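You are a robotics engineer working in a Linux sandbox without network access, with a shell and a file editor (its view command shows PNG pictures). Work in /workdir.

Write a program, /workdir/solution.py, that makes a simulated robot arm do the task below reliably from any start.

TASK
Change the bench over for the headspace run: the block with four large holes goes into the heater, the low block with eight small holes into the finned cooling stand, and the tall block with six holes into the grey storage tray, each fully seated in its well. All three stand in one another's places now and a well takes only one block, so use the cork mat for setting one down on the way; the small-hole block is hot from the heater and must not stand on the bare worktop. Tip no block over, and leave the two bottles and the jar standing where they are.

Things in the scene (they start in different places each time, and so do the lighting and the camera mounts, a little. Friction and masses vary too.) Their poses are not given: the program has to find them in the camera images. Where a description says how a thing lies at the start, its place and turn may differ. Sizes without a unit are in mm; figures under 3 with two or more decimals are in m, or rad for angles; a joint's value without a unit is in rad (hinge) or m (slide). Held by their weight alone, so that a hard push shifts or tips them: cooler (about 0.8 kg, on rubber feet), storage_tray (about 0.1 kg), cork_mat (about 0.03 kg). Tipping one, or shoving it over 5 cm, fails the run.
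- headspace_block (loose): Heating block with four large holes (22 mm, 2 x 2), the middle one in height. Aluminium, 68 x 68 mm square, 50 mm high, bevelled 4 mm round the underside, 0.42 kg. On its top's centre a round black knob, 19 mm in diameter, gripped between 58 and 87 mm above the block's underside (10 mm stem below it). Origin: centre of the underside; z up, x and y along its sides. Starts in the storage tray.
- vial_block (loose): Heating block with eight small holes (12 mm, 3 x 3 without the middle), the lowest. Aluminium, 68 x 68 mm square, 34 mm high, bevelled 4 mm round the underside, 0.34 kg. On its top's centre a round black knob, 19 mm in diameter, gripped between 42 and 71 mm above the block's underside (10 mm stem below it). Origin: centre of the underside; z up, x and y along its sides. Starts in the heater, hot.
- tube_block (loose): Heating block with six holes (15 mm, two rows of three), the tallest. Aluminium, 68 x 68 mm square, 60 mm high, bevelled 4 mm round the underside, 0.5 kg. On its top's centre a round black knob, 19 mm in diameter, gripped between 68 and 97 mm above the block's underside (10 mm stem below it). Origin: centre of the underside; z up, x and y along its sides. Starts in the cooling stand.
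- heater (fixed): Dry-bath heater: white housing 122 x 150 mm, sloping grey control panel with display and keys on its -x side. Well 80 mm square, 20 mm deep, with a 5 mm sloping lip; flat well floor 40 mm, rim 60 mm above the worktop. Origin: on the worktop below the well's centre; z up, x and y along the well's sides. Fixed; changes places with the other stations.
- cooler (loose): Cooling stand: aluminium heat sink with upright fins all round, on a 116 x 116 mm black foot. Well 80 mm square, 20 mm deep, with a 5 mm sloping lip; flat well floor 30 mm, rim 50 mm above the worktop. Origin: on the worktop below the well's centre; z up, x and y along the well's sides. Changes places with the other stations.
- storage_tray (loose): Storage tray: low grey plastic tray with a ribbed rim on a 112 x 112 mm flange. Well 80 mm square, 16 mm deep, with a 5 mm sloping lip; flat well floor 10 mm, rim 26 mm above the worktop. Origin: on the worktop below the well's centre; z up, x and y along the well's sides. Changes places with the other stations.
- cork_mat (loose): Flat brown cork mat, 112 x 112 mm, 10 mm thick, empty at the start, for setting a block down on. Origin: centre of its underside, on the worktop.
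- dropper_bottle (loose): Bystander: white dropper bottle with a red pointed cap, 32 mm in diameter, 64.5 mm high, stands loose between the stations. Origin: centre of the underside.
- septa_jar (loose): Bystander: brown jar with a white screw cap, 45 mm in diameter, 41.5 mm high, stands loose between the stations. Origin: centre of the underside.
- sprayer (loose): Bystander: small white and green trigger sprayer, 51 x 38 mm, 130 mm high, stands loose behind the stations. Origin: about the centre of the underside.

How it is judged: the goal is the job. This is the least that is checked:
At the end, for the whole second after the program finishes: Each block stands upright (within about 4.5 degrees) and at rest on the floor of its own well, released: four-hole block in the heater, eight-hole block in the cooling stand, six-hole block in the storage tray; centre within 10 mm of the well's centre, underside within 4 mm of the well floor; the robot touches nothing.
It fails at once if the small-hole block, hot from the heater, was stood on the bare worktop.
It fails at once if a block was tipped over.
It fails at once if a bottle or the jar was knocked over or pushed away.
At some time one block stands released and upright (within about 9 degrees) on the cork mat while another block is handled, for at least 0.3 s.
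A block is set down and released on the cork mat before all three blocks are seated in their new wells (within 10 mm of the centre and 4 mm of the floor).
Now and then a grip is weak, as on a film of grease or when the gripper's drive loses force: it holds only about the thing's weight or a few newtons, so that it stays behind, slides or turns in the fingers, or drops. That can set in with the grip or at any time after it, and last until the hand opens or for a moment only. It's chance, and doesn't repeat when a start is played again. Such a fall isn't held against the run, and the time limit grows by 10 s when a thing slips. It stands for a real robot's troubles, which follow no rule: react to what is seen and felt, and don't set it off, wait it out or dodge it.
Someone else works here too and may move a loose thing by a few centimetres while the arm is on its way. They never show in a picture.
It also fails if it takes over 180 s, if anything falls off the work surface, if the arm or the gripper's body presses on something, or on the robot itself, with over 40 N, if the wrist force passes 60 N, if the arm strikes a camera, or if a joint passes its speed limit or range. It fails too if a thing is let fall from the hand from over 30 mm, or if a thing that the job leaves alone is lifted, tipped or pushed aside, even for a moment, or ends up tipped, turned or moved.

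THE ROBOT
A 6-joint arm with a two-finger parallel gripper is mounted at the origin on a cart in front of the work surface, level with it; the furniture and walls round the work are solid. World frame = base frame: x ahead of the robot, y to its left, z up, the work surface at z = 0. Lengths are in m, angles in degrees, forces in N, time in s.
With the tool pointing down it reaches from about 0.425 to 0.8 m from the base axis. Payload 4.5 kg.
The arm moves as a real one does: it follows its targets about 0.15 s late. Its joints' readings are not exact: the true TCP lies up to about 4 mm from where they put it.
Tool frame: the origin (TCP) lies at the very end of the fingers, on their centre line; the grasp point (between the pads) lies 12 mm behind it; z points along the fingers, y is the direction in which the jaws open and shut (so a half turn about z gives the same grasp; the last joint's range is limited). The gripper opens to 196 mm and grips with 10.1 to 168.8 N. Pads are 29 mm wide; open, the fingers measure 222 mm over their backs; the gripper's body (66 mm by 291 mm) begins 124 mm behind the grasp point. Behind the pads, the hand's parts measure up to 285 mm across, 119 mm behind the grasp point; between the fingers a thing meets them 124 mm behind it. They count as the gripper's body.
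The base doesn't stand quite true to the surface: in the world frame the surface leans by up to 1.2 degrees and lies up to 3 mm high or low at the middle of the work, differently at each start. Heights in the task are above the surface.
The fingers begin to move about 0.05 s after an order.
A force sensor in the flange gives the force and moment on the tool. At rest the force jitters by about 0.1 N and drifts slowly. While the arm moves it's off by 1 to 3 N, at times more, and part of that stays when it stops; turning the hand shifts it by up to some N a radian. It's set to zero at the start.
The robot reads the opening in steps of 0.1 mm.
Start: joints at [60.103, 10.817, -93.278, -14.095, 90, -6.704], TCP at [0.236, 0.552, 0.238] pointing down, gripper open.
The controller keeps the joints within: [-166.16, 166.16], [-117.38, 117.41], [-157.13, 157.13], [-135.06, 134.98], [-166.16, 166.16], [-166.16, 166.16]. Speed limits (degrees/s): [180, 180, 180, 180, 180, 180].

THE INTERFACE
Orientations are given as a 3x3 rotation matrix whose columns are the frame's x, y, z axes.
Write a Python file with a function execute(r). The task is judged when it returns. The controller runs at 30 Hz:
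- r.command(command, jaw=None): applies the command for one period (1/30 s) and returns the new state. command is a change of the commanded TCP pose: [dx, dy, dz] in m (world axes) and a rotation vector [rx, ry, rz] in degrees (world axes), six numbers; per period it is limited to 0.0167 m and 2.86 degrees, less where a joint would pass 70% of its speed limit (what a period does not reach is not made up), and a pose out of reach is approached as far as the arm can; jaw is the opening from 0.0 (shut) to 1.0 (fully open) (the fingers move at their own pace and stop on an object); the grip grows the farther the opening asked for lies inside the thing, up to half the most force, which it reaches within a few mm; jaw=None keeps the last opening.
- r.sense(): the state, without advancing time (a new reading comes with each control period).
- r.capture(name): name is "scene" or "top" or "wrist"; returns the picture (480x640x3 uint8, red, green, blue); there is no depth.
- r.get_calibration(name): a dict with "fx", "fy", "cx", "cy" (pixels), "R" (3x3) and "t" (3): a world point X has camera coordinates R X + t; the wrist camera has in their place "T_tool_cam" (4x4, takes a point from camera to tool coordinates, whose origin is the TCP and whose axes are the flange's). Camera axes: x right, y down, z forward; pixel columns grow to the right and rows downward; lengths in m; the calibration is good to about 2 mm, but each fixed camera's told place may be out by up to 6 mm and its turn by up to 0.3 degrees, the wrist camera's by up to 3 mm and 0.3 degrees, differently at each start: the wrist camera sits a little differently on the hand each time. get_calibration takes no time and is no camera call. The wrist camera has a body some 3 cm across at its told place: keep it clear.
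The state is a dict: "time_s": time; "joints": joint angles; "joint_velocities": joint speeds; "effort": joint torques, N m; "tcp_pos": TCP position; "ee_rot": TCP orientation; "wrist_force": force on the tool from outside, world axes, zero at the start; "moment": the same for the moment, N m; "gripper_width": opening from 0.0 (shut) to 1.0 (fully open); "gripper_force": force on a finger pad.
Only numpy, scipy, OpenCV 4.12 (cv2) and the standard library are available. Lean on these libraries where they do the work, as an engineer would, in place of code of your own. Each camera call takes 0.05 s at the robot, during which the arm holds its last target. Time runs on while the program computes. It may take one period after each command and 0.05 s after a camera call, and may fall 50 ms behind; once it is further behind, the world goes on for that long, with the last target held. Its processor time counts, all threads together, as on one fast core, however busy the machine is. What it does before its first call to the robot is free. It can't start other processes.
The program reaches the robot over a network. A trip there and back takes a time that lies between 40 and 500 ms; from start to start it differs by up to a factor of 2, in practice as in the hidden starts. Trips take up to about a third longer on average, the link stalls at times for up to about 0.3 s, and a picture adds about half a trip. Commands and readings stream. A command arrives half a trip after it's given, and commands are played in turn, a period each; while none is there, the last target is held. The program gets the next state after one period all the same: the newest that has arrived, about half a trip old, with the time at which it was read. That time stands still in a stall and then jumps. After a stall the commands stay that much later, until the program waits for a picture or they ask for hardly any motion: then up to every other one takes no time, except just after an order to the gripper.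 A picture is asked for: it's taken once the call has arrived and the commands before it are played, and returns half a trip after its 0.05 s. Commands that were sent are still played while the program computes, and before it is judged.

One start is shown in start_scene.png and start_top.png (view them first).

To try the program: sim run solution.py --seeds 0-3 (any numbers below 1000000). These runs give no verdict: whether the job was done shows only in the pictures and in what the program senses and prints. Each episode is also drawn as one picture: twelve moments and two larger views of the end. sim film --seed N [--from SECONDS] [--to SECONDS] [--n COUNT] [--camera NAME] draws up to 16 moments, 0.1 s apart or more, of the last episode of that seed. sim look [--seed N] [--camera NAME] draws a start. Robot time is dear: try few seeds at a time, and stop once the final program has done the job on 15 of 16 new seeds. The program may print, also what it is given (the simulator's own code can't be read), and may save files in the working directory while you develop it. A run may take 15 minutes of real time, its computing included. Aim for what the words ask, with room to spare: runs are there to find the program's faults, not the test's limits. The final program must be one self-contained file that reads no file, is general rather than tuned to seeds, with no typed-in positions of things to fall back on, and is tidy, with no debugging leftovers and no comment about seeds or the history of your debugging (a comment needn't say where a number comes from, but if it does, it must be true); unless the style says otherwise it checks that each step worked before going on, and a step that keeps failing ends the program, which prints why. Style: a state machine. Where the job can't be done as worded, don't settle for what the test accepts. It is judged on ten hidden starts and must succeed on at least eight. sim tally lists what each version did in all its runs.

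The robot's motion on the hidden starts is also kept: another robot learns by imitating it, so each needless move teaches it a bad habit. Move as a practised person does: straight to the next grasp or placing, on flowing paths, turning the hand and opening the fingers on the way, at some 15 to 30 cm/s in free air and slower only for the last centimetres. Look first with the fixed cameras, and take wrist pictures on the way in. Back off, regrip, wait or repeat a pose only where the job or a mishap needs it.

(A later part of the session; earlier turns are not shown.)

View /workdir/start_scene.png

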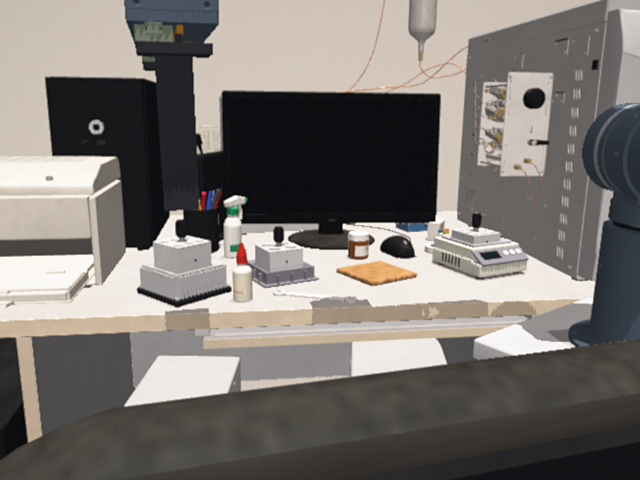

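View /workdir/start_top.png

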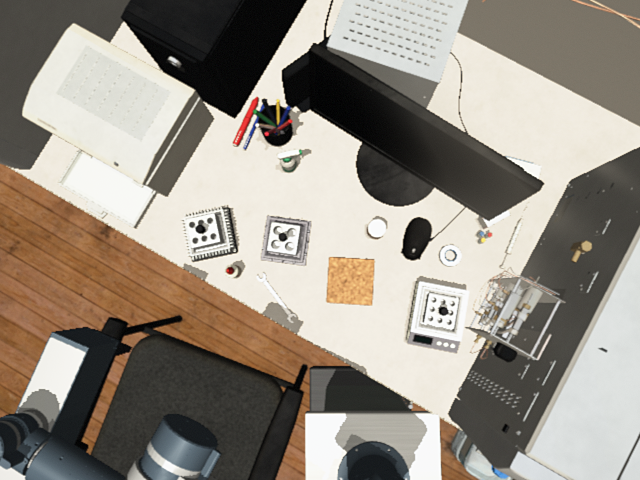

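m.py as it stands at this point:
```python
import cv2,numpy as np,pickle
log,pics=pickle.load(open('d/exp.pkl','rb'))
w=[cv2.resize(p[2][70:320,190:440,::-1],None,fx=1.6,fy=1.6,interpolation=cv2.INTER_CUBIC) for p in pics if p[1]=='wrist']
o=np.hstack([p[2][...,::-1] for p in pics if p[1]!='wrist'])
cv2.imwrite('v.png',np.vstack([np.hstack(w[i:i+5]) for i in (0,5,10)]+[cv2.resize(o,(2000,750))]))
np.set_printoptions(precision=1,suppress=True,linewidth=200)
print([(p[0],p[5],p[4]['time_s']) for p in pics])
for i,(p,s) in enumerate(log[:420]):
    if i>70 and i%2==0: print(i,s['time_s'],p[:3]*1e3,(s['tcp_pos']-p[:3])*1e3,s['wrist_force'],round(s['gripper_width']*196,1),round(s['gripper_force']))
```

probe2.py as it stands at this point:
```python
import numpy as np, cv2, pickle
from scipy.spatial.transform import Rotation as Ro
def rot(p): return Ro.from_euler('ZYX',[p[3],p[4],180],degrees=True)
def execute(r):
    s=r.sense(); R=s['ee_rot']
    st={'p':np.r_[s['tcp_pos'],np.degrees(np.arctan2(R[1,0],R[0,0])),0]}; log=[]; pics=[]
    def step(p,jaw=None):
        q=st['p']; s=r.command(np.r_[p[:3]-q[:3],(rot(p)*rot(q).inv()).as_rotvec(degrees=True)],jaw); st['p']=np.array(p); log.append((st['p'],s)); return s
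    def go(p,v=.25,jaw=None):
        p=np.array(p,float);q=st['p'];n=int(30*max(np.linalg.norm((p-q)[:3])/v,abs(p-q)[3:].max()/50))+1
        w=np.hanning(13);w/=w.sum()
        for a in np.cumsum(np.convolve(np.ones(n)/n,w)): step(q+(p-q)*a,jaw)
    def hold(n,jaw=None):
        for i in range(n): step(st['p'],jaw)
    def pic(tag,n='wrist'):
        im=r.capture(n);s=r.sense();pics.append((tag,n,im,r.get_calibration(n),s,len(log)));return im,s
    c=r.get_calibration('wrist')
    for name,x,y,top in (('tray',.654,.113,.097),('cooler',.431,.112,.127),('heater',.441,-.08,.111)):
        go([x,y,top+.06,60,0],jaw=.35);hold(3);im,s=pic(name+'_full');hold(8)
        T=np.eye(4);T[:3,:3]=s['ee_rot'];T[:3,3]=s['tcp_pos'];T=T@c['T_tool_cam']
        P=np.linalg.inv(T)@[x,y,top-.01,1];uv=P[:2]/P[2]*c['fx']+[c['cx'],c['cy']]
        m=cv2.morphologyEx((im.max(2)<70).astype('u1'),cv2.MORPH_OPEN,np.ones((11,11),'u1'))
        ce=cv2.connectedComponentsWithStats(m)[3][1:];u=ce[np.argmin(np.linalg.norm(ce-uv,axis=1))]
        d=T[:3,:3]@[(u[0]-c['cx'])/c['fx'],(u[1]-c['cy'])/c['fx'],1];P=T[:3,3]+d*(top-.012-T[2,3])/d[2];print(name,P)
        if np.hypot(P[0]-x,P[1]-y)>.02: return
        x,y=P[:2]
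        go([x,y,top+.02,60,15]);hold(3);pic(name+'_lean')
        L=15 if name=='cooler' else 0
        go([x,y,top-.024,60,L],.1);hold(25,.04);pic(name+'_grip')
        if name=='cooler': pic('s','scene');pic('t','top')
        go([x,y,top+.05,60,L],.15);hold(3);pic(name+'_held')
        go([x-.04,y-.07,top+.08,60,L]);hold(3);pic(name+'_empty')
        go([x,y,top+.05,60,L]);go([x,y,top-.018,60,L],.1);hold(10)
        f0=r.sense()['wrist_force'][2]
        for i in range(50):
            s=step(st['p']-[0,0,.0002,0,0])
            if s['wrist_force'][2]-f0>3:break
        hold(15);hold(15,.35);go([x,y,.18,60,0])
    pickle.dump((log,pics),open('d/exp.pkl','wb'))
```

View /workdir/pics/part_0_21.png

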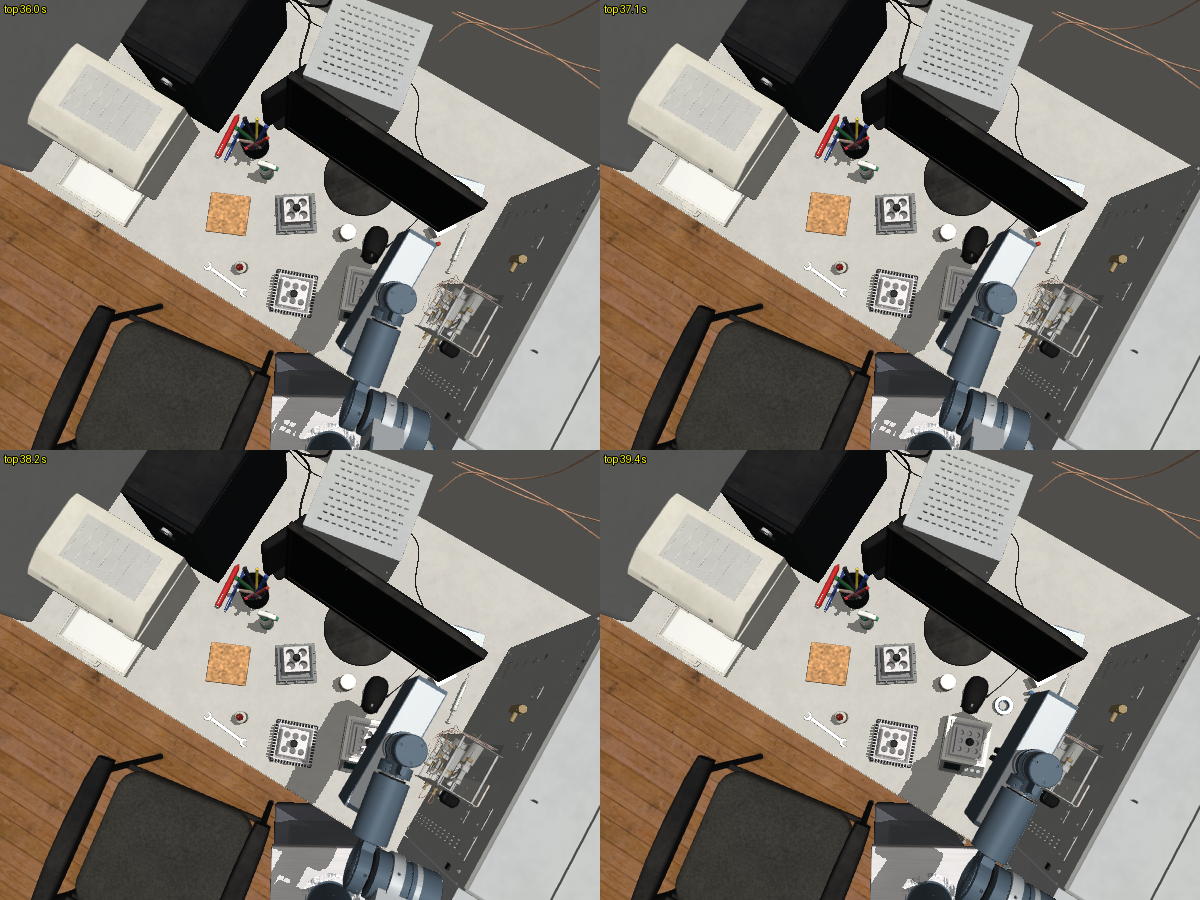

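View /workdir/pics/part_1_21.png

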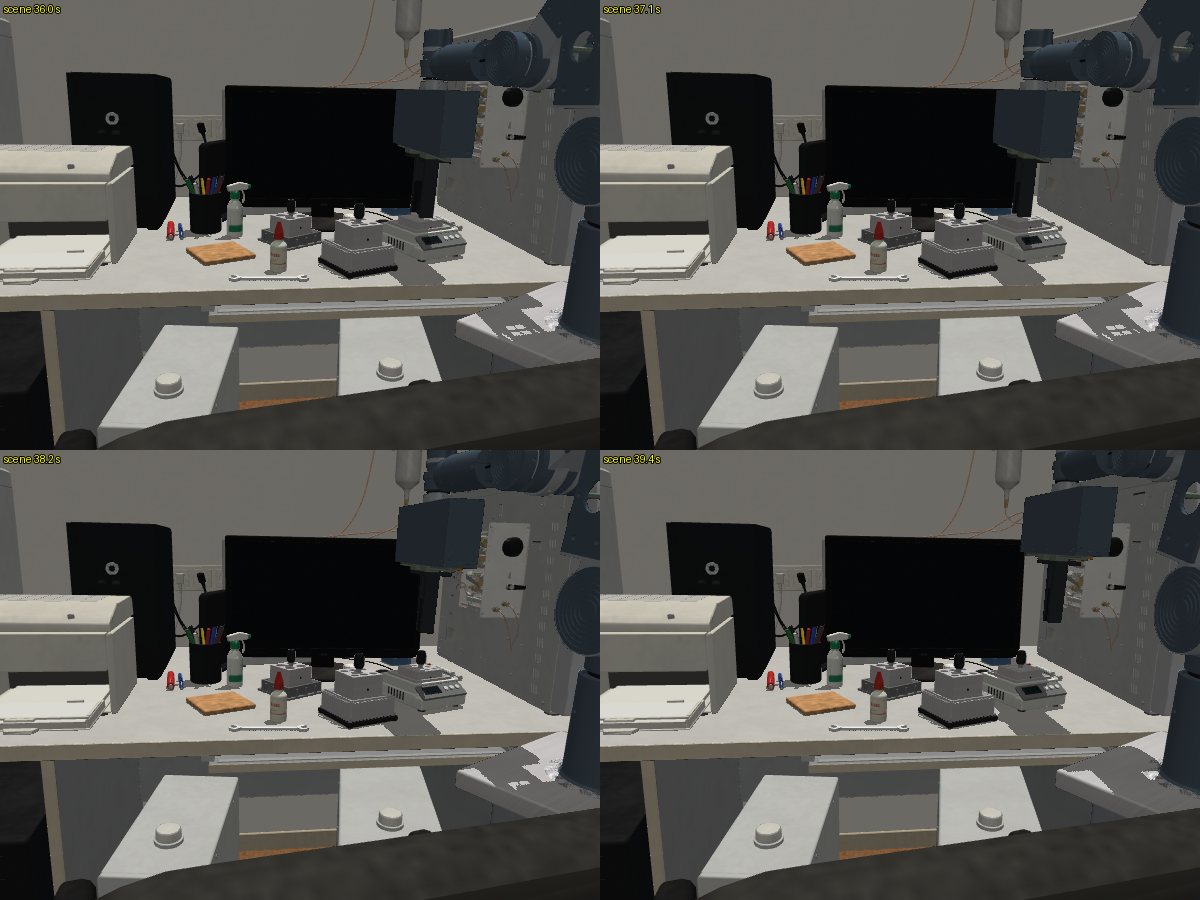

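```bash
cd /workdir; sed -i "s/(('tray',.654,.113,.097),('cooler',.431,.112,.127),('heater',.441,-.08,.111))/(('cooler',.575,.366,.127),('tray',.48,.151,.097),('heater',.423,.005,.111))/; s/x-.04,y-.07/x,y-.085/; s/^    pickle.dump/        pickle.dump/" probe2.py; sim run probe2.py --seeds 27; python3 m.py
```

View /workdir/v.png

```text
seed 27: ran (47.28 s)
  peaks (forces smoothed over 0.04 s; joint_speed as a share of its limit): {'wrist_N': 32.74, 'joint_speed': 0.34}
  printed:
    cooler [0.57572823 0.36362396 0.115     ]
    tray [0.48078681 0.14917118 0.085     ]
    heater [0.42198004 0.00152088 0.099     ]
seed 27 drawn, picture: /workdir/pics/film_34_27.png
1 run
[('cooler_full', 62, 2.5083), ('cooler_lean', 95, 4.1917), ('cooler_grip', 146, 6.4917), ('s', 146, 7.075), ('t', 146, 7.7417), ('cooler_held', 176, 9.3), ('cooler_empty', 202, 10.85), ('tray_full', 411, 18.3917), ('tray_lean', 444, 20.1), ('tray_grip', 495, 22.4167), ('tray_held', 525, 24.05), ('tray_empty', 551, 25.4917), ('heater_full', 754, 32.775), ('heater_lean', 787, 34.5417), ('heater_grip', 838, 36.8167), ('heater_held', 868, 38.5667), ('heater_empty', 894, 40.0333)]
72 2.875 [575.  366.  186.7] [0.2 0.5 1.1] [-0.8  0.3  0.2] 68.6 0
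74 2.9417 [575.  365.9 185.2] [0.2 0.5 2.6] [-0.9  0.1  0.4] 68.6 0
76 2.9917 [575.1 365.7 181.2] [0.1 0.7 6.6] [-1.   0.1  0.2] 68.6 0
78 3.0583 [575.2 365.3 174.7] [-0.   1.1 13. ] [-0.8  0.   0. ] 68.6 0
80 3.1333 [575.4 364.8 167. ] [-0.2  1.6 20.8] [-0.8  0.3 -0.1] 68.6 0
82 3.2 [575.5 364.4 159.3] [-0.3  2.  28.5] [-1.1 -0.1 -0.1] 68.6 0
84 3.2167 [575.6 364.  152.8] [-0.4  2.4 34.9] [-1.  -0.1 -0.1] 68.6 0
86 3.2833 [575.7 363.7 148.8] [-0.5  2.7 38.9] [-1.2 -0.1  0.1] 68.6 0
88 3.3917 [575.7 363.6 147.3] [-0.1  2.3 39.5] [-1.2 -0.9  0.2] 68.6 0
90 3.475 [575.7 363.6 147. ] [ 0.3  2.  36.6] [-1.2 -1.1  1.6] 68.6 0
92 3.55 [575.7 363.6 147. ] [ 0.6  1.7 30.8] [-2.  -1.6  1.6] 68.6 0
94 3.6167 [575.7 363.6 147. ] [ 0.8  1.3 23.9] [-1.3 -1.7 -0.8] 68.6 0
96 4.25 [575.7 363.6 147. ] [0.4 0.3 1.1] [-0.5 -0.5  0.4] 68.6 0
98 4.3167 [575.7 363.6 146.4] [0.3 0.3 1.6] [-0.9 -0.6  0.4] 68.6 0
100 4.4 [575.7 363.6 144.2] [0.3 0.3 3.7] [-0.7 -0.6  0.5] 68.6 0
102 4.4583 [575.7 363.6 140.1] [0.3 0.3 7.8] [-0.9 -0.7  0.3] 68.6 0
104 4.4583 [575.7 363.6 134.4] [ 0.3  0.3 13.5] [-0.9 -0.7  0.3] 68.6 0
106 4.5 [575.7 363.6 128.1] [ 0.2  0.3 19.7] [-0.8 -0.5  0.4] 68.6 0
108 4.625 [575.7 363.6 121.9] [ 0.2  0.4 26. ] [-0.8 -0.2  0.2] 68.6 0
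110 4.6833 [575.7 363.6 115.6] [ 0.2  0.4 32.2] [-0.5 -0.3  0.5] 68.6 0
112 4.7333 [575.7 363.6 109.9] [ 0.2  0.4 37.8] [-0.5 -0.5  0. ] 68.6 0
114 4.8 [575.7 363.6 105.8] [ 0.3  0.4 41.7] [-0.7 -0.6  0.5] 68.6 0
116 4.875 [575.7 363.6 103.6] [ 0.3  0.5 43.3] [-0.7 -0.   1.2] 68.6 0
118 5.0083 [575.7 363.6 103. ] [ 0.6  0.6 39.7] [-0.2 -0.1  2.3] 68.6 0
120 5.0333 [575.7 363.6 103. ] [ 0.5  0.6 38.1] [ 0.3 -0.7  1.6] 68.6 0
122 5.1 [575.7 363.6 103. ] [ 0.4  0.5 32.7] [-0.3 -1.   1.8] 68.6 0
124 5.2 [575.7 363.6 103. ] [ 0.2  0.4 23.4] [-0.8 -0.8  1.1] 68.6 0
126 5.2583 [575.7 363.6 103. ] [ 0.1  0.3 17.9] [-0.   0.   0.5] 68.6 0
128 5.2833 [575.7 363.6 103. ] [ 0.1  0.3 15.6] [0.4 0.4 0.2] 68.6 0
130 5.35 [575.7 363.6 103. ] [0.  0.3 9.9] [ 0.3 -0.9 -0.4] 68.6 0
132 5.475 [575.7 363.6 103. ] [-0.1  0.2  2.8] [-0.8 -0.9 -1.1] 68.6 0
134 5.525 [575.7 363.6 103. ] [-0.   0.2  1.6] [-0.8 -0.8 -0.7] 68.6 0
136 5.5917 [575.7 363.6 103. ] [0.1 0.3 1.1] [-0.4 -0.6  0.5] 61.1 0
138 5.6667 [575.7 363.6 103. ] [0.3 0.4 1. ] [ 0.1 -0.1  0.9] 46.3 0
140 5.7167 [575.7 363.6 103. ] [0.3 0.4 1. ] [-0.6 -0.3  0.7] 35.6 0
142 5.775 [575.7 363.6 103. ] [0.2 0.6 1. ] [-7.4  3.7  4.8] 22.8 3
144 5.875 [575.7 363.6 103. ] [0.4 0.4 1. ] [-0.3  0.3  0.5] 16.7 84
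146 7.775 [575.7 363.6 103. ] [0.4 0.4 1. ] [-1.2  0.5  4.2] 16.7 84
148 7.775 [575.7 363.6 103.3] [0.4 0.4 0.6] [-1.2  0.5  4.2] 16.7 84
150 7.775 [575.7 363.6 105.3] [ 0.4  0.4 -1.3] [-1.2  0.5  4.2] 16.7 84
152 7.975 [575.7 363.6 110.2] [ 0.4  0.4 -6.3] [-1.3  0.6  4.6] 16.7 84
154 8.0333 [575.7 363.6 118.1] [  0.4   0.4 -14.2] [-1.1  0.4  4.5] 16.7 84
156 8.1 [575.7 363.6 127.7] [  0.4   0.4 -23.7] [-0.8  0.4  4.8] 16.7 84
158 8.1833 [575.7 363.6 137.5] [  0.4   0.4 -33.6] [-1.   0.5  4.5] 16.7 84
160 8.2333 [575.7 363.6 147.4] [  0.4   0.4 -43.4] [-1.4  0.5  4.6] 16.7 84
162 8.2833 [575.7 363.6 157.2] [  0.4   0.4 -53.3] [-0.6  1.2  4.9] 16.7 84
164 8.3667 [575.7 363.6 166.1] [ -0.2   0.1 -62.1] [ 0.9  0.1 -0.9] 16.7 84
166 8.4333 [575.7 363.6 172.7] [ -1.6  -0.7 -67.7] [-0.6 -1.2 -8.2] 16.7 84
168 8.4667 [575.7 363.6 176. ] [ -2.1  -1.  -69.1] [-0.4 -1.2 -9.1] 16.7 84
170 8.525 [575.7 363.6 176.9] [ -1.8  -0.8 -63.9] [-0.4 -1.2 -8.5] 16.7 84
172 8.6417 [575.7 363.6 177. ] [ -0.7  -0.1 -47. ] [ 1.5 -1.9 -6.1] 16.7 84
174 8.6917 [575.7 363.6 177. ] [ -0.6  -0.1 -39.7] [ 0.8 -0.9 -4.9] 16.7 84
176 9.3333 [575.7 363.6 177. ] [-0.1  0.3  0.1] [-0.3 -0.7 -5.7] 16.7 84
178 9.4333 [575.7 363.1 177.2] [-0.   0.9  0.2] [-0.2 -0.9 -5.5] 16.7 84
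180 9.5083 [575.7 360.1 178.3] [ 0.   4.  -0.7] [-0.4 -0.8 -5.5] 16.7 84
182 9.575 [575.7 352.3 181. ] [ 0.1 11.7 -3.4] [-0.8 -0.9 -5.3] 16.7 84
184 9.6417 [575.7 339.9 185.4] [ 0.1 24.1 -7.7] [-0.2 -1.  -5.5] 16.7 84
186 9.7083 [575.7 325.  190.6] [  0.1  39.1 -12.9] [-0.4 -0.6 -5.5] 16.7 84
188 9.7667 [575.7 309.6 196.1] [  0.1  54.5 -18.3] [-0.4 -1.1 -5.1] 16.7 84
190 9.8333 [575.7 295.6 201. ] [  0.1  68.5 -23.3] [-0.5 -0.5 -5.3] 16.7 84
192 9.9 [575.7 285.4 204.6] [  0.2  78.6 -26.5] [ 0.1  0.1 -5.9] 16.7 84
194 9.9667 [575.7 280.2 206.5] [ -0.   82.2 -27.6] [-0.1  1.4 -6. ] 16.7 84
196 10.0333 [575.7 278.7 207. ] [ -0.5  78.9 -26.7] [-0.2  3.9 -6.3] 16.7 84
198 10.0667 [575.7 278.6 207. ] [ -0.6  75.1 -25.5] [ 0.4  3.1 -6.6] 16.7 84
200 10.125 [575.7 278.6 207. ] [ -0.4  65.6 -22.2] [ 0.3  2.9 -7.8] 16.7 84
202 10.8917 [575.7 278.6 207. ] [0.  0.7 0.6] [-0.9 -0.2 -5.7] 16.7 84
204 10.9583 [575.7 279.1 206.8] [0.1 0.1 0.8] [-0.8 -0.  -5.7] 16.7 84
206 11.025 [575.7 282.2 205.7] [ 0.1 -3.   1.9] [-0.4  0.1 -5.9] 16.7 84
208 11.0917 [575.7 289.9 203. ] [  0.2 -10.8   4.7] [-0.3 -0.1 -5.7] 16.7 84
210 11.15 [575.7 302.3 198.6] [  0.2 -23.2   9.1] [-0.4 -0.1 -5.4] 16.7 84
212 11.225 [575.7 317.3 193.4] [  0.2 -38.2  14.4] [-0.1  0.  -5.8] 16.7 84
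214 11.2917 [575.7 332.6 187.9] [  0.2 -53.6  19.8] [-0.4 -0.1 -5.8] 16.7 84
216 11.325 [575.7 346.6 183. ] [  0.2 -67.6  24.8] [-0.3 -0.2 -5.7] 16.7 84
218 11.3833 [575.7 356.8 179.4] [  0.2 -77.8  28.4] [-0.4 -0.5 -5.7] 16.7 84
220 11.4583 [575.7 362.1 177.5] [  0.4 -81.5  30. ] [ 0.1 -1.  -5.3] 16.7 84
222 11.525 [575.7 363.5 177. ] [  0.6 -80.4  29.7] [-1.1 -2.1 -5.5] 16.7 84
224 11.625 [575.7 363.6 177. ] [  1.4 -71.5  27. ] [-2.4 -3.9 -3.9] 16.7 84
226 11.6667 [575.7 363.6 177. ] [  1.4 -64.6  24.6] [-0.5 -4.1 -4.9] 16.7 84
228 11.7333 [575.7 363.6 176.4] [  1.1 -51.2  20.3] [ 0.6 -2.  -3.9] 16.7 84
230 11.8167 [575.7 363.6 174.2] [  0.7 -33.   15.7] [-0.2  0.8 -5.1] 16.7 84
232 11.8833 [575.7 363.6 169.9] [  0.4 -19.7  15.1] [-1.   2.2 -4.4] 16.7 84
234 11.9167 [575.7 363.6 164. ] [  0.1 -14.1  18.8] [-1.4  2.9 -5.9] 16.7 84
236 11.9833 [575.7 363.6 157.6] [-0.2 -6.  22.2] [-0.4  2.2 -6.7] 16.7 84
238 12.0917 [575.7 363.6 151.1] [-0.  -0.9 26.9] [-0.4 -0.  -5.5] 16.7 84
240 12.1583 [575.7 363.6 144.6] [ 0.2 -0.1 33.3] [-0.4 -0.7 -4.8] 16.7 84
242 12.225 [575.7 363.6 138.1] [ 0.3 -0.  39.5] [-1.2 -1.2 -5. ] 16.7 84
244 12.275 [575.7 363.6 131.7] [ 0.6  0.1 45.3] [-1.2 -1.1 -4.3] 16.7 84
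246 12.3417 [575.7 363.6 125.2] [ 0.9  0.3 49.1] [-0.4 -0.7 -3.3] 16.7 84
248 12.4083 [575.7 363.6 118.9] [ 0.8  0.3 50.5] [ 0.1 -0.4 -3.8] 16.7 84
250 12.4917 [575.7 363.6 113.7] [ 0.5  0.2 48. ] [-0.3  0.1 -3.9] 16.7 84
252 12.5583 [575.7 363.6 110.5] [ 0.3  0.2 44.6] [-0.   0.1 -4.3] 16.7 84
254 12.6167 [575.7 363.6 109.2] [ 0.3  0.2 40.2] [ 0.3 -0.5 -5.9] 16.7 84
256 12.6833 [575.7 363.6 109. ] [ 0.2  0.3 33.9] [-0.6  0.4 -5.3] 16.7 84
258 12.7 [575.7 363.6 109. ] [ 0.2  0.3 32.3] [-0.5 -0.  -5.3] 16.7 84
260 12.7417 [575.7 363.6 109. ] [ 0.2  0.3 28.2] [-0.4 -0.2 -4.6] 16.7 84
262 12.8083 [575.7 363.6 109. ] [ 0.2  0.3 21.8] [-1.2 -0.4 -4.2] 16.7 84
264 12.95 [575.7 363.6 109. ] [0.1 0.3 9. ] [-1.2 -0.4 -4.5] 16.7 84
266 13.0167 [575.7 363.6 109. ] [-0.   0.2  4.7] [-1.4 -0.9 -5.6] 16.7 84
268 13.075 [575.7 363.6 108.8] [-0.   0.2  2.6] [-1.  -0.7 -5.5] 16.7 84
270 13.1417 [575.7 363.6 108.4] [0.1 0.3 1.9] [-0.3 -0.7 -5.7] 16.7 84
272 13.2 [575.7 363.6 108. ] [0.2 0.4 2.1] [ 0.  -0.9 -5.6] 16.7 84
274 13.275 [575.7 363.6 107.6] [0.4 0.5 2.5] [-0.1 -0.3 -5.1] 16.7 84
276 13.275 [575.7 363.6 107.2] [0.4 0.5 2.9] [-0.1 -0.3 -5.1] 16.7 84
278 13.425 [575.7 363.6 106.8] [0.3 0.5 3.2] [-0.3 -1.  -5. ] 16.7 84
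280 13.4917 [575.7 363.6 106.4] [0.3 0.5 3.6] [-0.4 -0.7 -4.6] 16.7 84
282 13.5583 [575.7 363.6 106. ] [0.3 0.4 3.7] [-0.2 -0.5 -5.1] 16.7 84
284 13.625 [575.7 363.6 105.6] [0.2 0.4 3.9] [-0.2 -0.5 -5.2] 16.7 84
286 13.6917 [575.7 363.6 105.2] [0.2 0.4 4.1] [-0.5 -0.5 -5. ] 16.7 84
288 13.725 [575.7 363.6 104.8] [0.2 0.4 4.4] [-0.6 -0.4 -5.1] 16.7 84
290 13.775 [575.7 363.6 104.4] [0.2 0.4 4.6] [-0.3 -0.3 -5.1] 16.7 84
292 13.8417 [575.7 363.6 104. ] [0.2 0.4 4.6] [-0.2 -0.9 -5.4] 16.7 84
294 13.8917 [575.7 363.6 103.6] [0.2 0.4 4.7] [-0.4 -0.3 -5.5] 16.7 84
296 14.0083 [575.7 363.6 103.2] [0.2 0.4 4.4] [-0.  -0.4 -5.4] 16.7 84
298 14.0833 [575.7 363.6 102.8] [0.2 0.4 4.3] [ 0.3 -0.6 -5.6] 16.7 84
300 14.15 [575.7 363.6 102.4] [0.2 0.4 4.3] [-0.5 -0.7 -5.1] 16.7 84
302 14.1833 [575.7 363.6 102. ] [0.2 0.4 4.5] [-0.1 -0.4 -5.1] 16.7 84
304 14.2333 [575.7 363.6 101.6] [0.2 0.4 4.6] [ 0.2 -0.4 -5.6] 16.7 84
306 14.3583 [575.7 363.6 101.2] [0.2 0.4 4.3] [-0.1 -0.6 -4.6] 16.7 84
308 14.4 [575.7 363.6 100.8] [0.2 0.4 4.4] [ 0.  -0.6 -5.2] 16.7 84
310 14.4917 [575.7 363.6 100.4] [0.2 0.4 4.3] [-0.1 -0.3 -5.3] 16.7 84
312 14.55 [575.7 363.6 100. ] [0.2 0.4 4.3] [-0.1 -0.8 -5.3] 16.7 84
314 14.6167 [575.7 363.6  99.6] [0.3 0.4 4.5] [-0.5 -0.7 -2.7] 16.7 84
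316 14.6833 [575.7 363.6  99.6] [0.5 0.6 4.4] [-1.2 -0.6 -0.4] 16.7 84
318 14.75 [575.7 363.6  99.6] [0.7 0.7 4.4] [-1.8 -0.6  3. ] 16.7 84
320 14.8333 [575.7 363.6  99.6] [1.  0.8 4.3] [-2.5 -1.2  7.4] 16.7 84
322 14.8667 [575.7 363.6  99.6] [1.1 0.9 4.3] [-3.  -1.3  8.2] 16.7 84
324 14.8833 [575.7 363.6  99.6] [1.1 0.9 4.3] [-3.3 -1.6  8.9] 16.7 84
326 14.95 [575.7 363.6  99.6] [1.3 1.  4.3] [-5.5 -2.  12.4] 16.7 84
328 15.0667 [575.7 363.6  99.6] [1.5 1.1 4.3] [-9.8 -4.4 20.4] 16.7 84
330 15.15 [575.7 363.6  99.6] [1.6 1.1 4.2] [-13.1  -6.1  25.7] 16.7 84
332 15.2167 [575.7 363.6  99.6] [1.6 1.2 4.2] [-13.8  -6.7  27.6] 16.7 84
334 15.2667 [575.7 363.6  99.6] [1.7 1.2 4.2] [-14.6  -7.2  28.4] 16.7 84
336 15.3333 [575.7 363.6  99.6] [1.7 1.2 4.2] [-14.5  -7.2  28.7] 16.7 84
338 15.4 [575.7 363.6  99.6] [1.7 1.2 4.2] [-14.5  -7.1  29. ] 16.7 84
340 15.4583 [575.7 363.6  99.6] [1.7 1.2 4.2] [-14.9  -7.1  29. ] 16.7 84
342 15.525 [575.7 363.6  99.6] [1.7 1.2 4.2] [-14.9  -7.1  28.7] 16.7 84
344 15.625 [575.7 363.6  99.6] [1.1 1.  2.5] [-1.8 -0.5  0.4] 25.7 1
346 15.6667 [575.7 363.6  99.7] [0.7 1.5 2.2] [-6.6  1.  11.9] 33.7 5
348 15.725 [575.7 363.6 101.2] [0.4 2.  0.6] [-5.9  2.1 12. ] 46.0 5
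350 15.8167 [575.7 363.6 106.7] [ 0.5  1.7 -5. ] [ 1.1 -1.7  2.4] 63.7 1
352 15.8833 [575.7 363.6 117.3] [  0.8   1.2 -15.8] [ 0.6 -1.5  4.2] 67.3 2
354 15.9083 [575.7 363.6 131.8] [  0.8   1.2 -30.3] [ 0.3 -1.3  4.4] 67.9 2
356 15.975 [575.7 363.6 147.8] [  0.9   1.1 -46.3] [ 0.7 -1.3  5.3] 68.4 2
358 16.0917 [575.7 363.6 162.3] [  0.9   0.9 -60.9] [ 1.  -0.9  6.2] 68.6 3
360 16.125 [575.7 363.6 172.9] [  0.9   0.9 -71.6] [ 0.5 -0.8  6.6] 68.6 3
362 16.1833 [575.7 363.6 178.4] [  0.9   0.9 -77.1] [0.8 0.2 8.6] 68.6 4
364 16.2417 [575.7 363.6 179.9] [  0.4   0.6 -78.2] [0.8 0.5 0.2] 68.6 0
366 16.2833 [575.7 363.6 180. ] [ -0.6   0.2 -77.2] [-0.2 -0.2 -3.5] 68.6 0
368 16.35 [575.7 363.5 180. ] [ -1.5   0.  -71.3] [-0.3  0.8 -3.3] 68.6 0
370 16.475 [575.1 362.2 179.8] [ -0.1   1.8 -47.4] [-2.6  0.6 -0.4] 68.6 0
372 16.5333 [572.8 357.2 179.3] [  2.7   6.9 -33.5] [-1.4 -0.7 -0.4] 68.6 0
374 16.6 [568.5 347.5 178.3] [  7.6  16.6 -18.5] [-1.1 -1.4  2.7] 68.6 0
376 16.6667 [562.5 334.2 176.8] [13.8 29.9 -6.7] [-1.6 -2.5  3.5] 68.6 0
378 16.7667 [555.9 319.6 175.2] [20.1 44.3  2.2] [-0.6  0.2  1.7] 68.6 0
380 16.8167 [549.3 305.  173.7] [26.4 58.9  4.9] [-0.2 -0.5  0.1] 68.6 0
382 16.8833 [542.7 290.3 172.1] [32.8 73.5  7. ] [-0.3  0.5 -0.2] 68.6 0
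384 16.9583 [536.1 275.6 170.5] [38.9 87.4  8.8] [-0.2  1.  -0.2] 68.6 0
386 17.025 [529.5 261.  168.9] [44.2 99.1 10.3] [1.3 2.1 0.2] 68.6 0
388 17.0417 [522.9 246.3 167.3] [ 50.2 112.5  11.8] [0.2 1.3 0.2] 68.6 0
390 17.1083 [516.3 231.7 165.7] [ 53.5 119.6  12.8] [0.1 1.7 0.9] 68.6 0
392 17.2083 [509.7 217.  164.1] [ 52.4 116.8  12.6] [-0.1  0.4  1.1] 68.6 0
394 17.275 [503.1 202.3 162.6] [ 52.9 117.7  12.8] [0.5 1.6 1. ] 68.6 0
396 17.3417 [496.5 187.7 161. ] [ 53.1 118.   13. ] [-0.7  0.6  1.5] 68.6 0
398 17.425 [490.1 173.5 159.4] [ 51.4 113.9  12.6] [-0.  -0.3  1.2] 68.6 0
400 17.4917 [484.8 161.7 158.2] [ 50.1 111.   12.3] [0.4 0.9 0.6] 68.6 0
402 17.5583 [481.5 154.4 157.4] [ 46.8 103.7  11.6] [1.9 1.8 0.2] 68.6 0
404 17.6167 [480.2 151.5 157.1] [42.3 93.8 10.5] [ 1.2 -0.4  0.7] 68.6 0
406 17.6833 [480. 151. 157.] [35.9 79.6  9. ] [-1.2  0.   0.7] 68.6 0
408 17.75 [480. 151. 157.] [29.3 64.9  7.4] [-0.9  0.5 -0.4] 68.6 0
410 17.8167 [480. 151. 157.] [22.7 50.3  5.9] [-1.4  0.3  0.1] 68.6 0
412 18.425 [480. 151. 157.] [0.2 0.6 0.7] [ 0. -0. -0.] 68.6 0
414 18.4917 [480. 151. 157.] [0.2 0.6 0.7] [-0.1  0.1  0.1] 68.6 0
416 18.5667 [480. 151. 157.] [0.2 0.5 0.7] [ 0.2  0.1 -0.1] 68.6 0
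418 18.6333 [480. 151. 157.] [0.2 0.5 0.8] [ 0.3 -0.1 -0. ] 68.6 0
```

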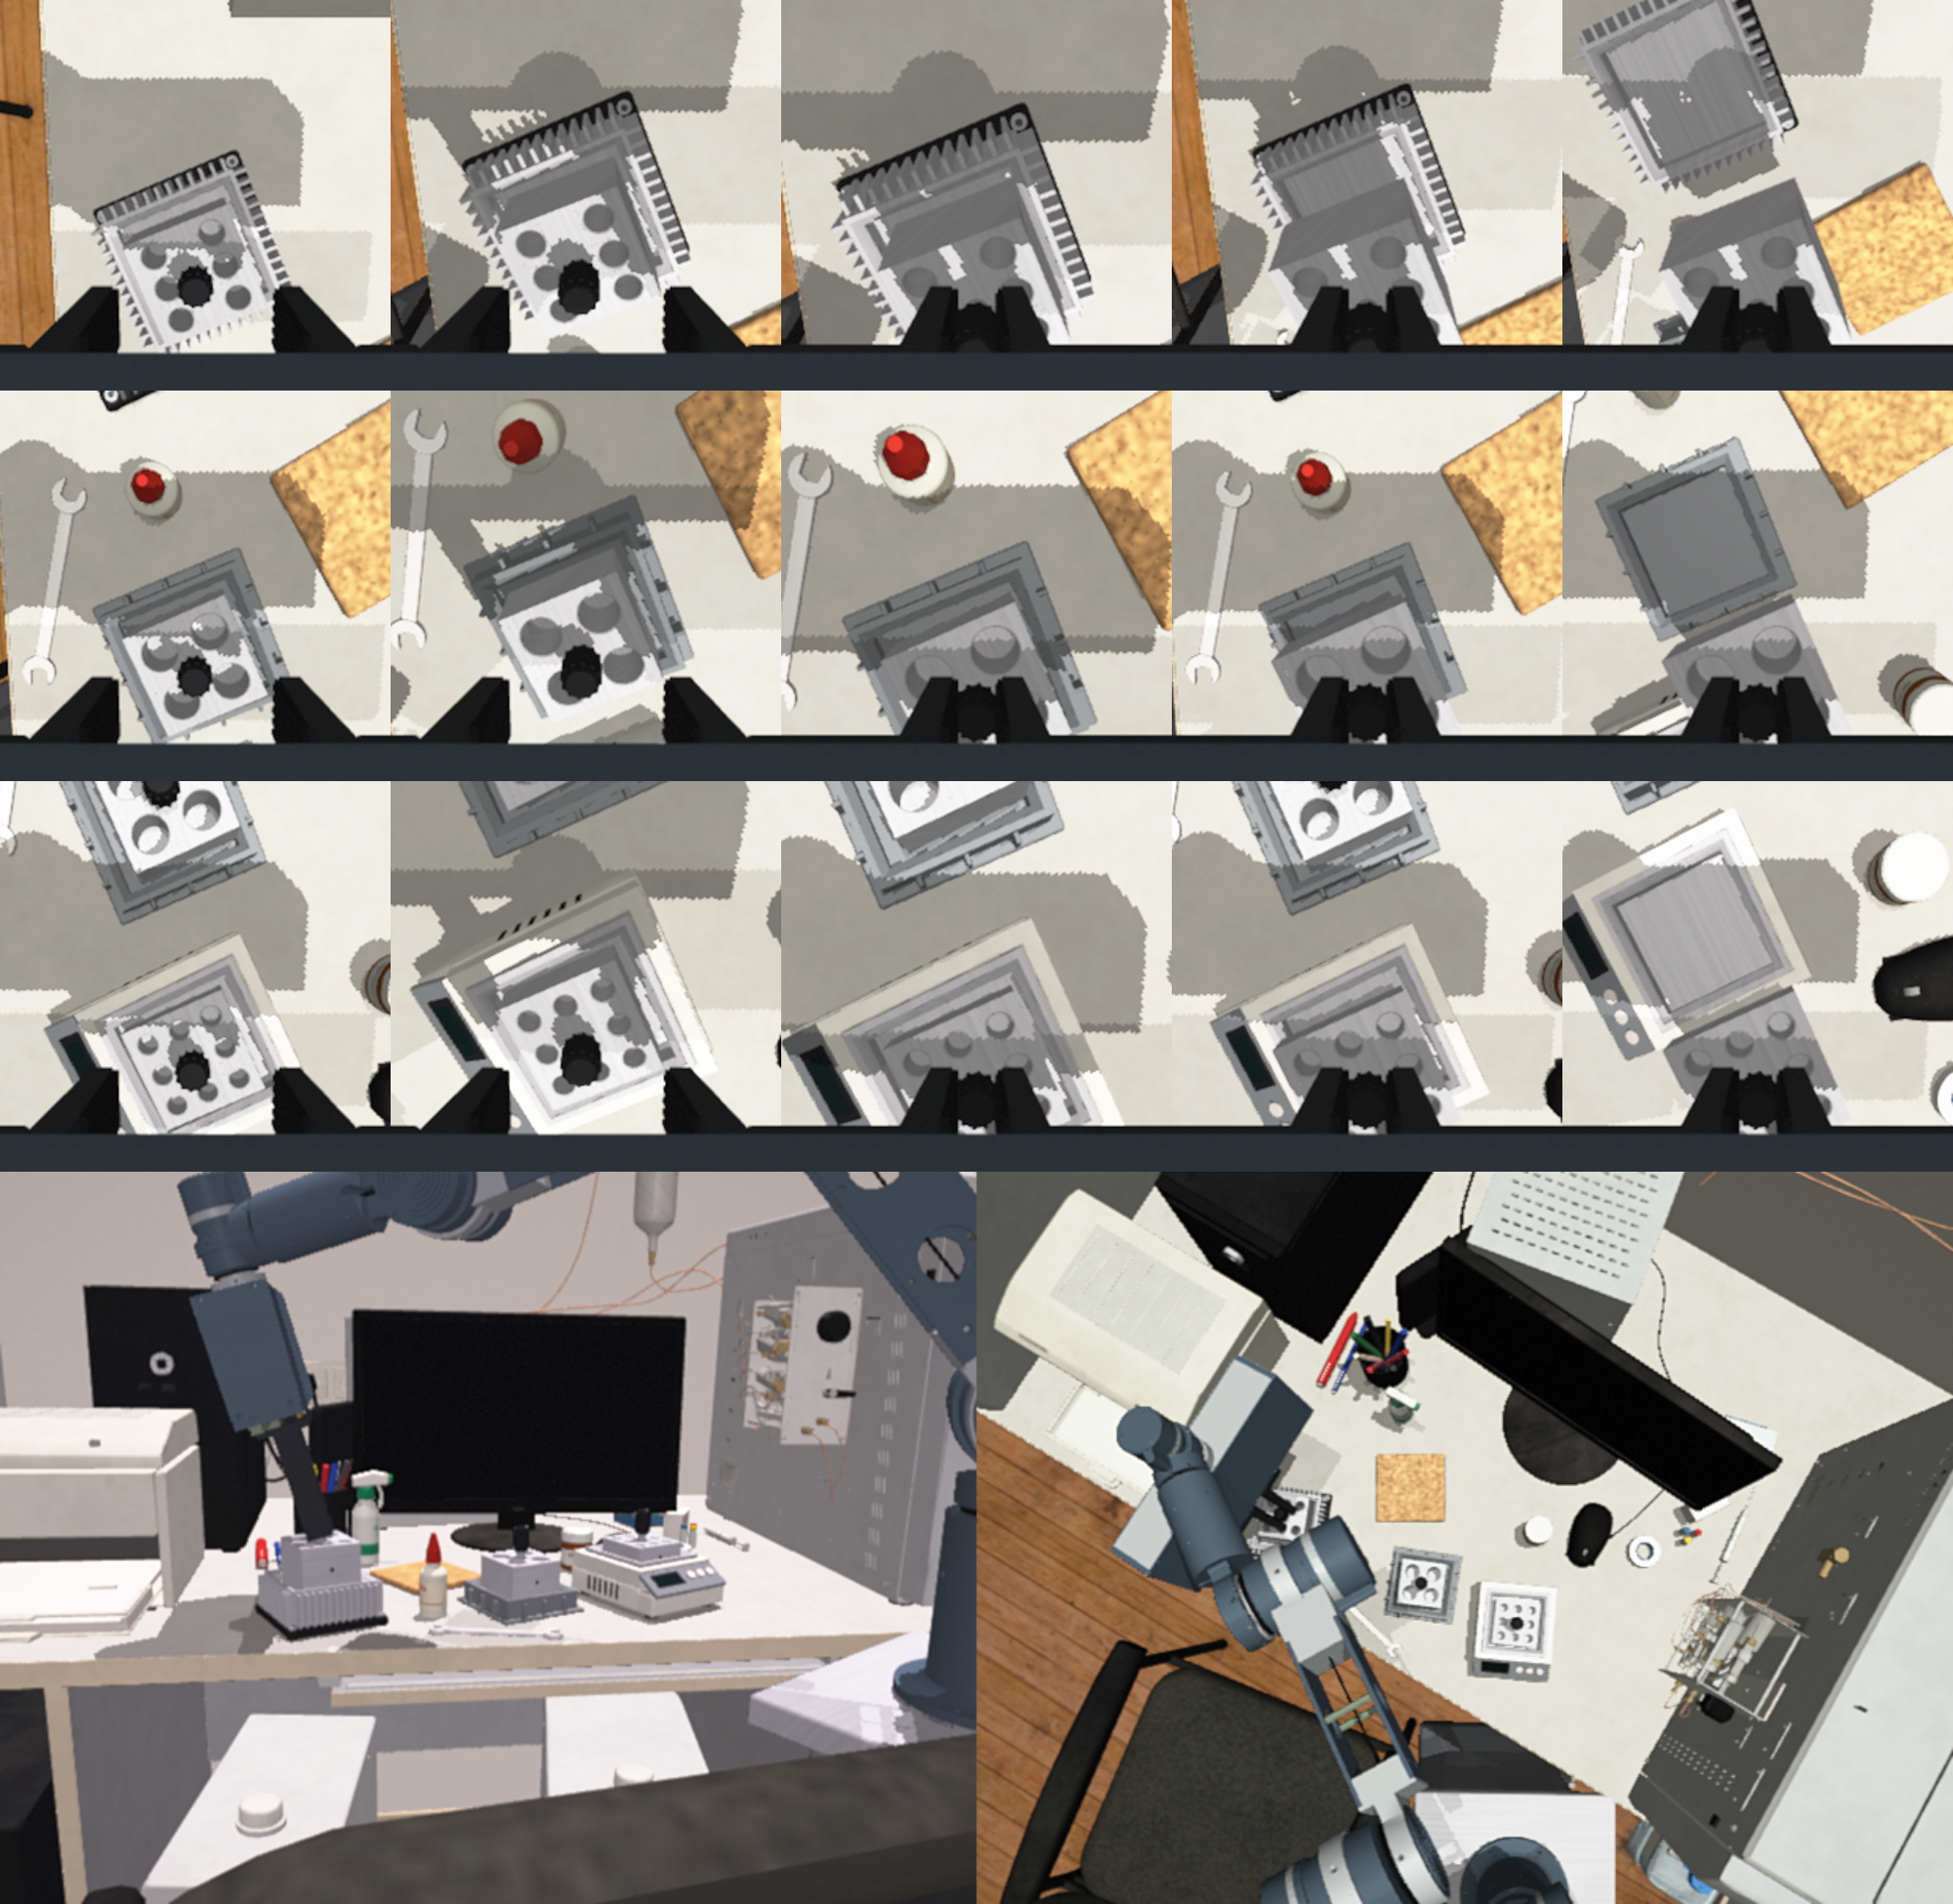

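```bash
cd /workdir; cat > m.py <<'E'
import cv2,numpy as np,pickle
from scipy.optimize import least_squares
from scipy.spatial.transform import Rotation as Ro
np.set_printoptions(precision=4,suppress=True,linewidth=200)
log,pics=pickle.load(open('d/exp.pkl','rb'))
Q=np.radians([s['joints'] for p,s in log]);P=np.array([s['tcp_pos'] for p,s in log]);Z=np.array([s['ee_rot'][:,2] for p,s in log])
W=[]
def f(x):
    h,a,b,c,o,L,e,b2=x
    t1=Q[:,1];t2=t1-Q[:,2];t3=t2+Q[:,3]
    r=e+a*np.sin(t1)+b*np.sin(t2)+b2*np.cos(t2)+c*np.sin(t3);z=h+a*np.cos(t1)+b*np.cos(t2)-b2*np.sin(t2)+c*np.cos(t3)
    return (np.c_[r*np.cos(Q[:,0])-o*np.sin(Q[:,0]),r*np.sin(Q[:,0])+o*np.cos(Q[:,0]),z]+L*Z-P).ravel()
r=least_squares(f,[.2,.3,.3,.2,.07,.3,0,0]);print(r.x,r.fun.std()); print(np.degrees(Q[[145,494,837]]))
pos={'cooler':(.5757,.3636,.06,.1),'tray':(.4808,.149,.031,.065),'heater':(.422,.0015,.061,.075)}
o=[]
for tag,n,im,c,s,i in pics:
    if n!='wrist':continue
    nm,k=tag.split('_')
    if k not in('empty','lean','held'):continue
    T=np.eye(4);T[:3,:3]=s['ee_rot'];T[:3,3]=s['tcp_pos'];T=np.linalg.inv(T@c['T_tool_cam'])
    x,y,z,z2=pos[nm]; g=-(np.arange(600)-300)*.0003
    X,Y=np.meshgrid(g+x,g+y,indexing='ij');p=np.stack([X,Y,0*X+(z2 if k=='lean' else z)],-1)@T[:3,:3].T+T[:3,3]
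    o.append(cv2.remap(im,(p[...,0]/p[...,2]*c['fx']+c['cx']).astype('f4'),(p[...,1]/p[...,2]*c['fx']+c['cy']).astype('f4'),cv2.INTER_LANCZOS4)[...,::-1])
cv2.imwrite('v.png',np.vstack([np.hstack(o[i:i+3]) for i in (0,3,6)]))
E
python3 m.py
```

View /workdir/v.png

```text
[ 0.2644  0.3739  0.3106  0.2245  0.0701  0.3176  0.     -0.    ] 9.080696082194753e-17
[[  29.8831   39.2634  -68.0834   -4.3294   82.4989  -29.2704]
 [   9.2943   11.7425 -128.5813  -50.3493   90.0142  -50.7175]
 [  -9.2733   -2.1255 -140.6303  -48.5228   90.0046  -69.287 ]]
```

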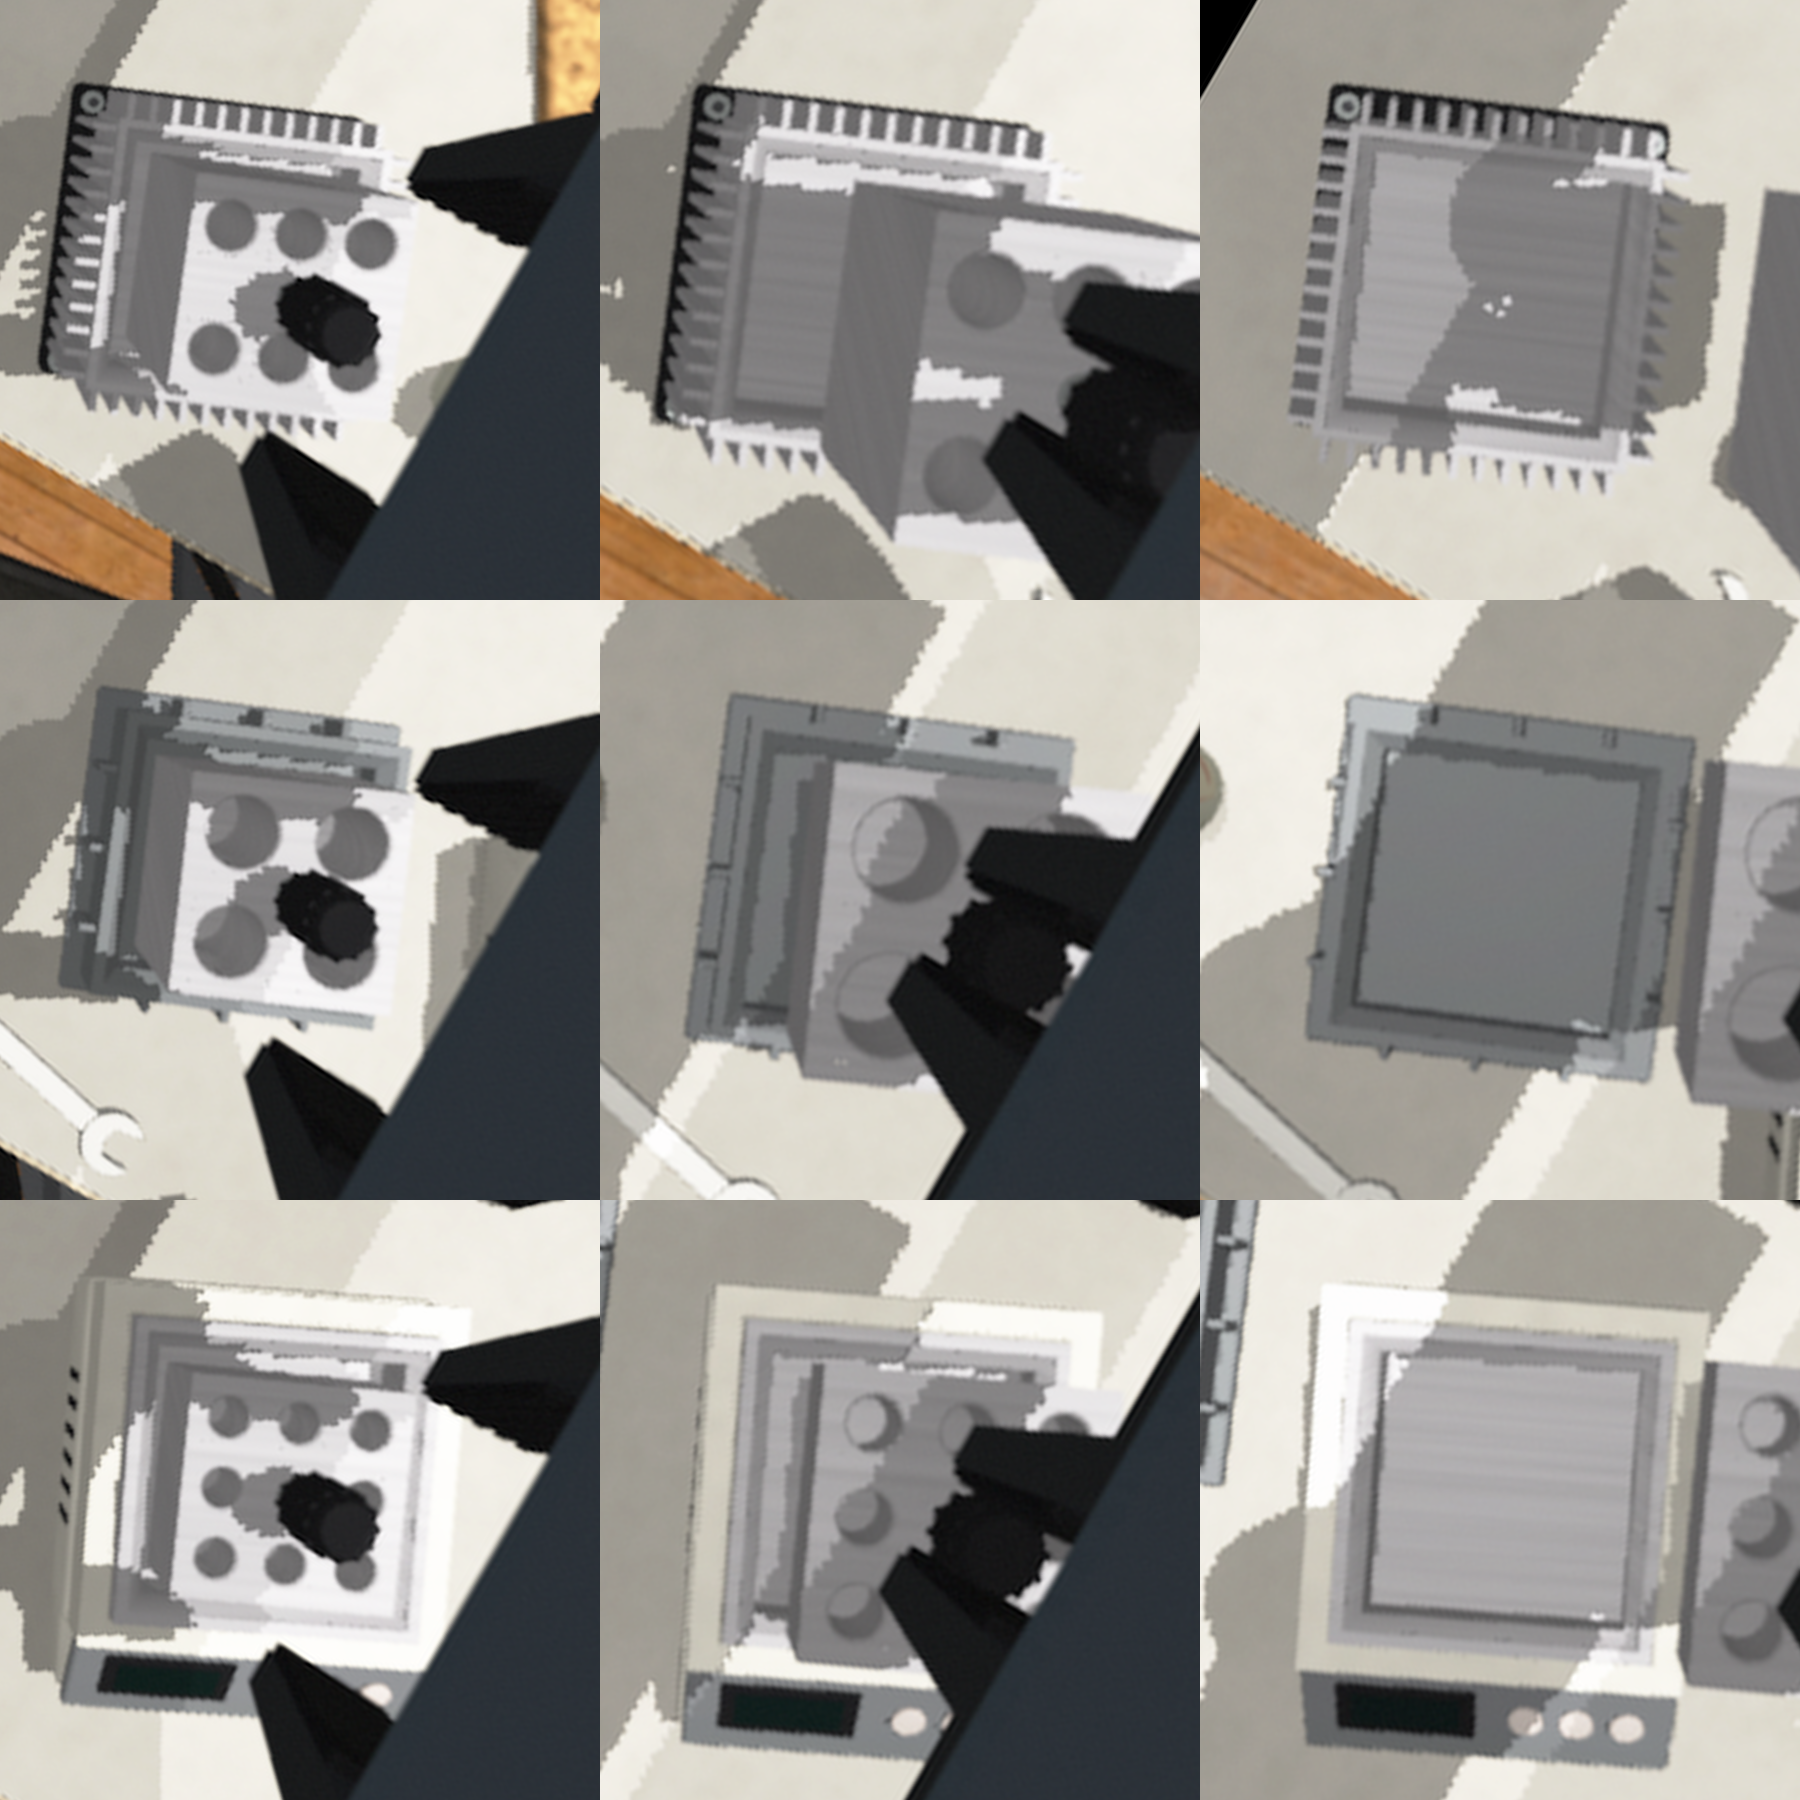

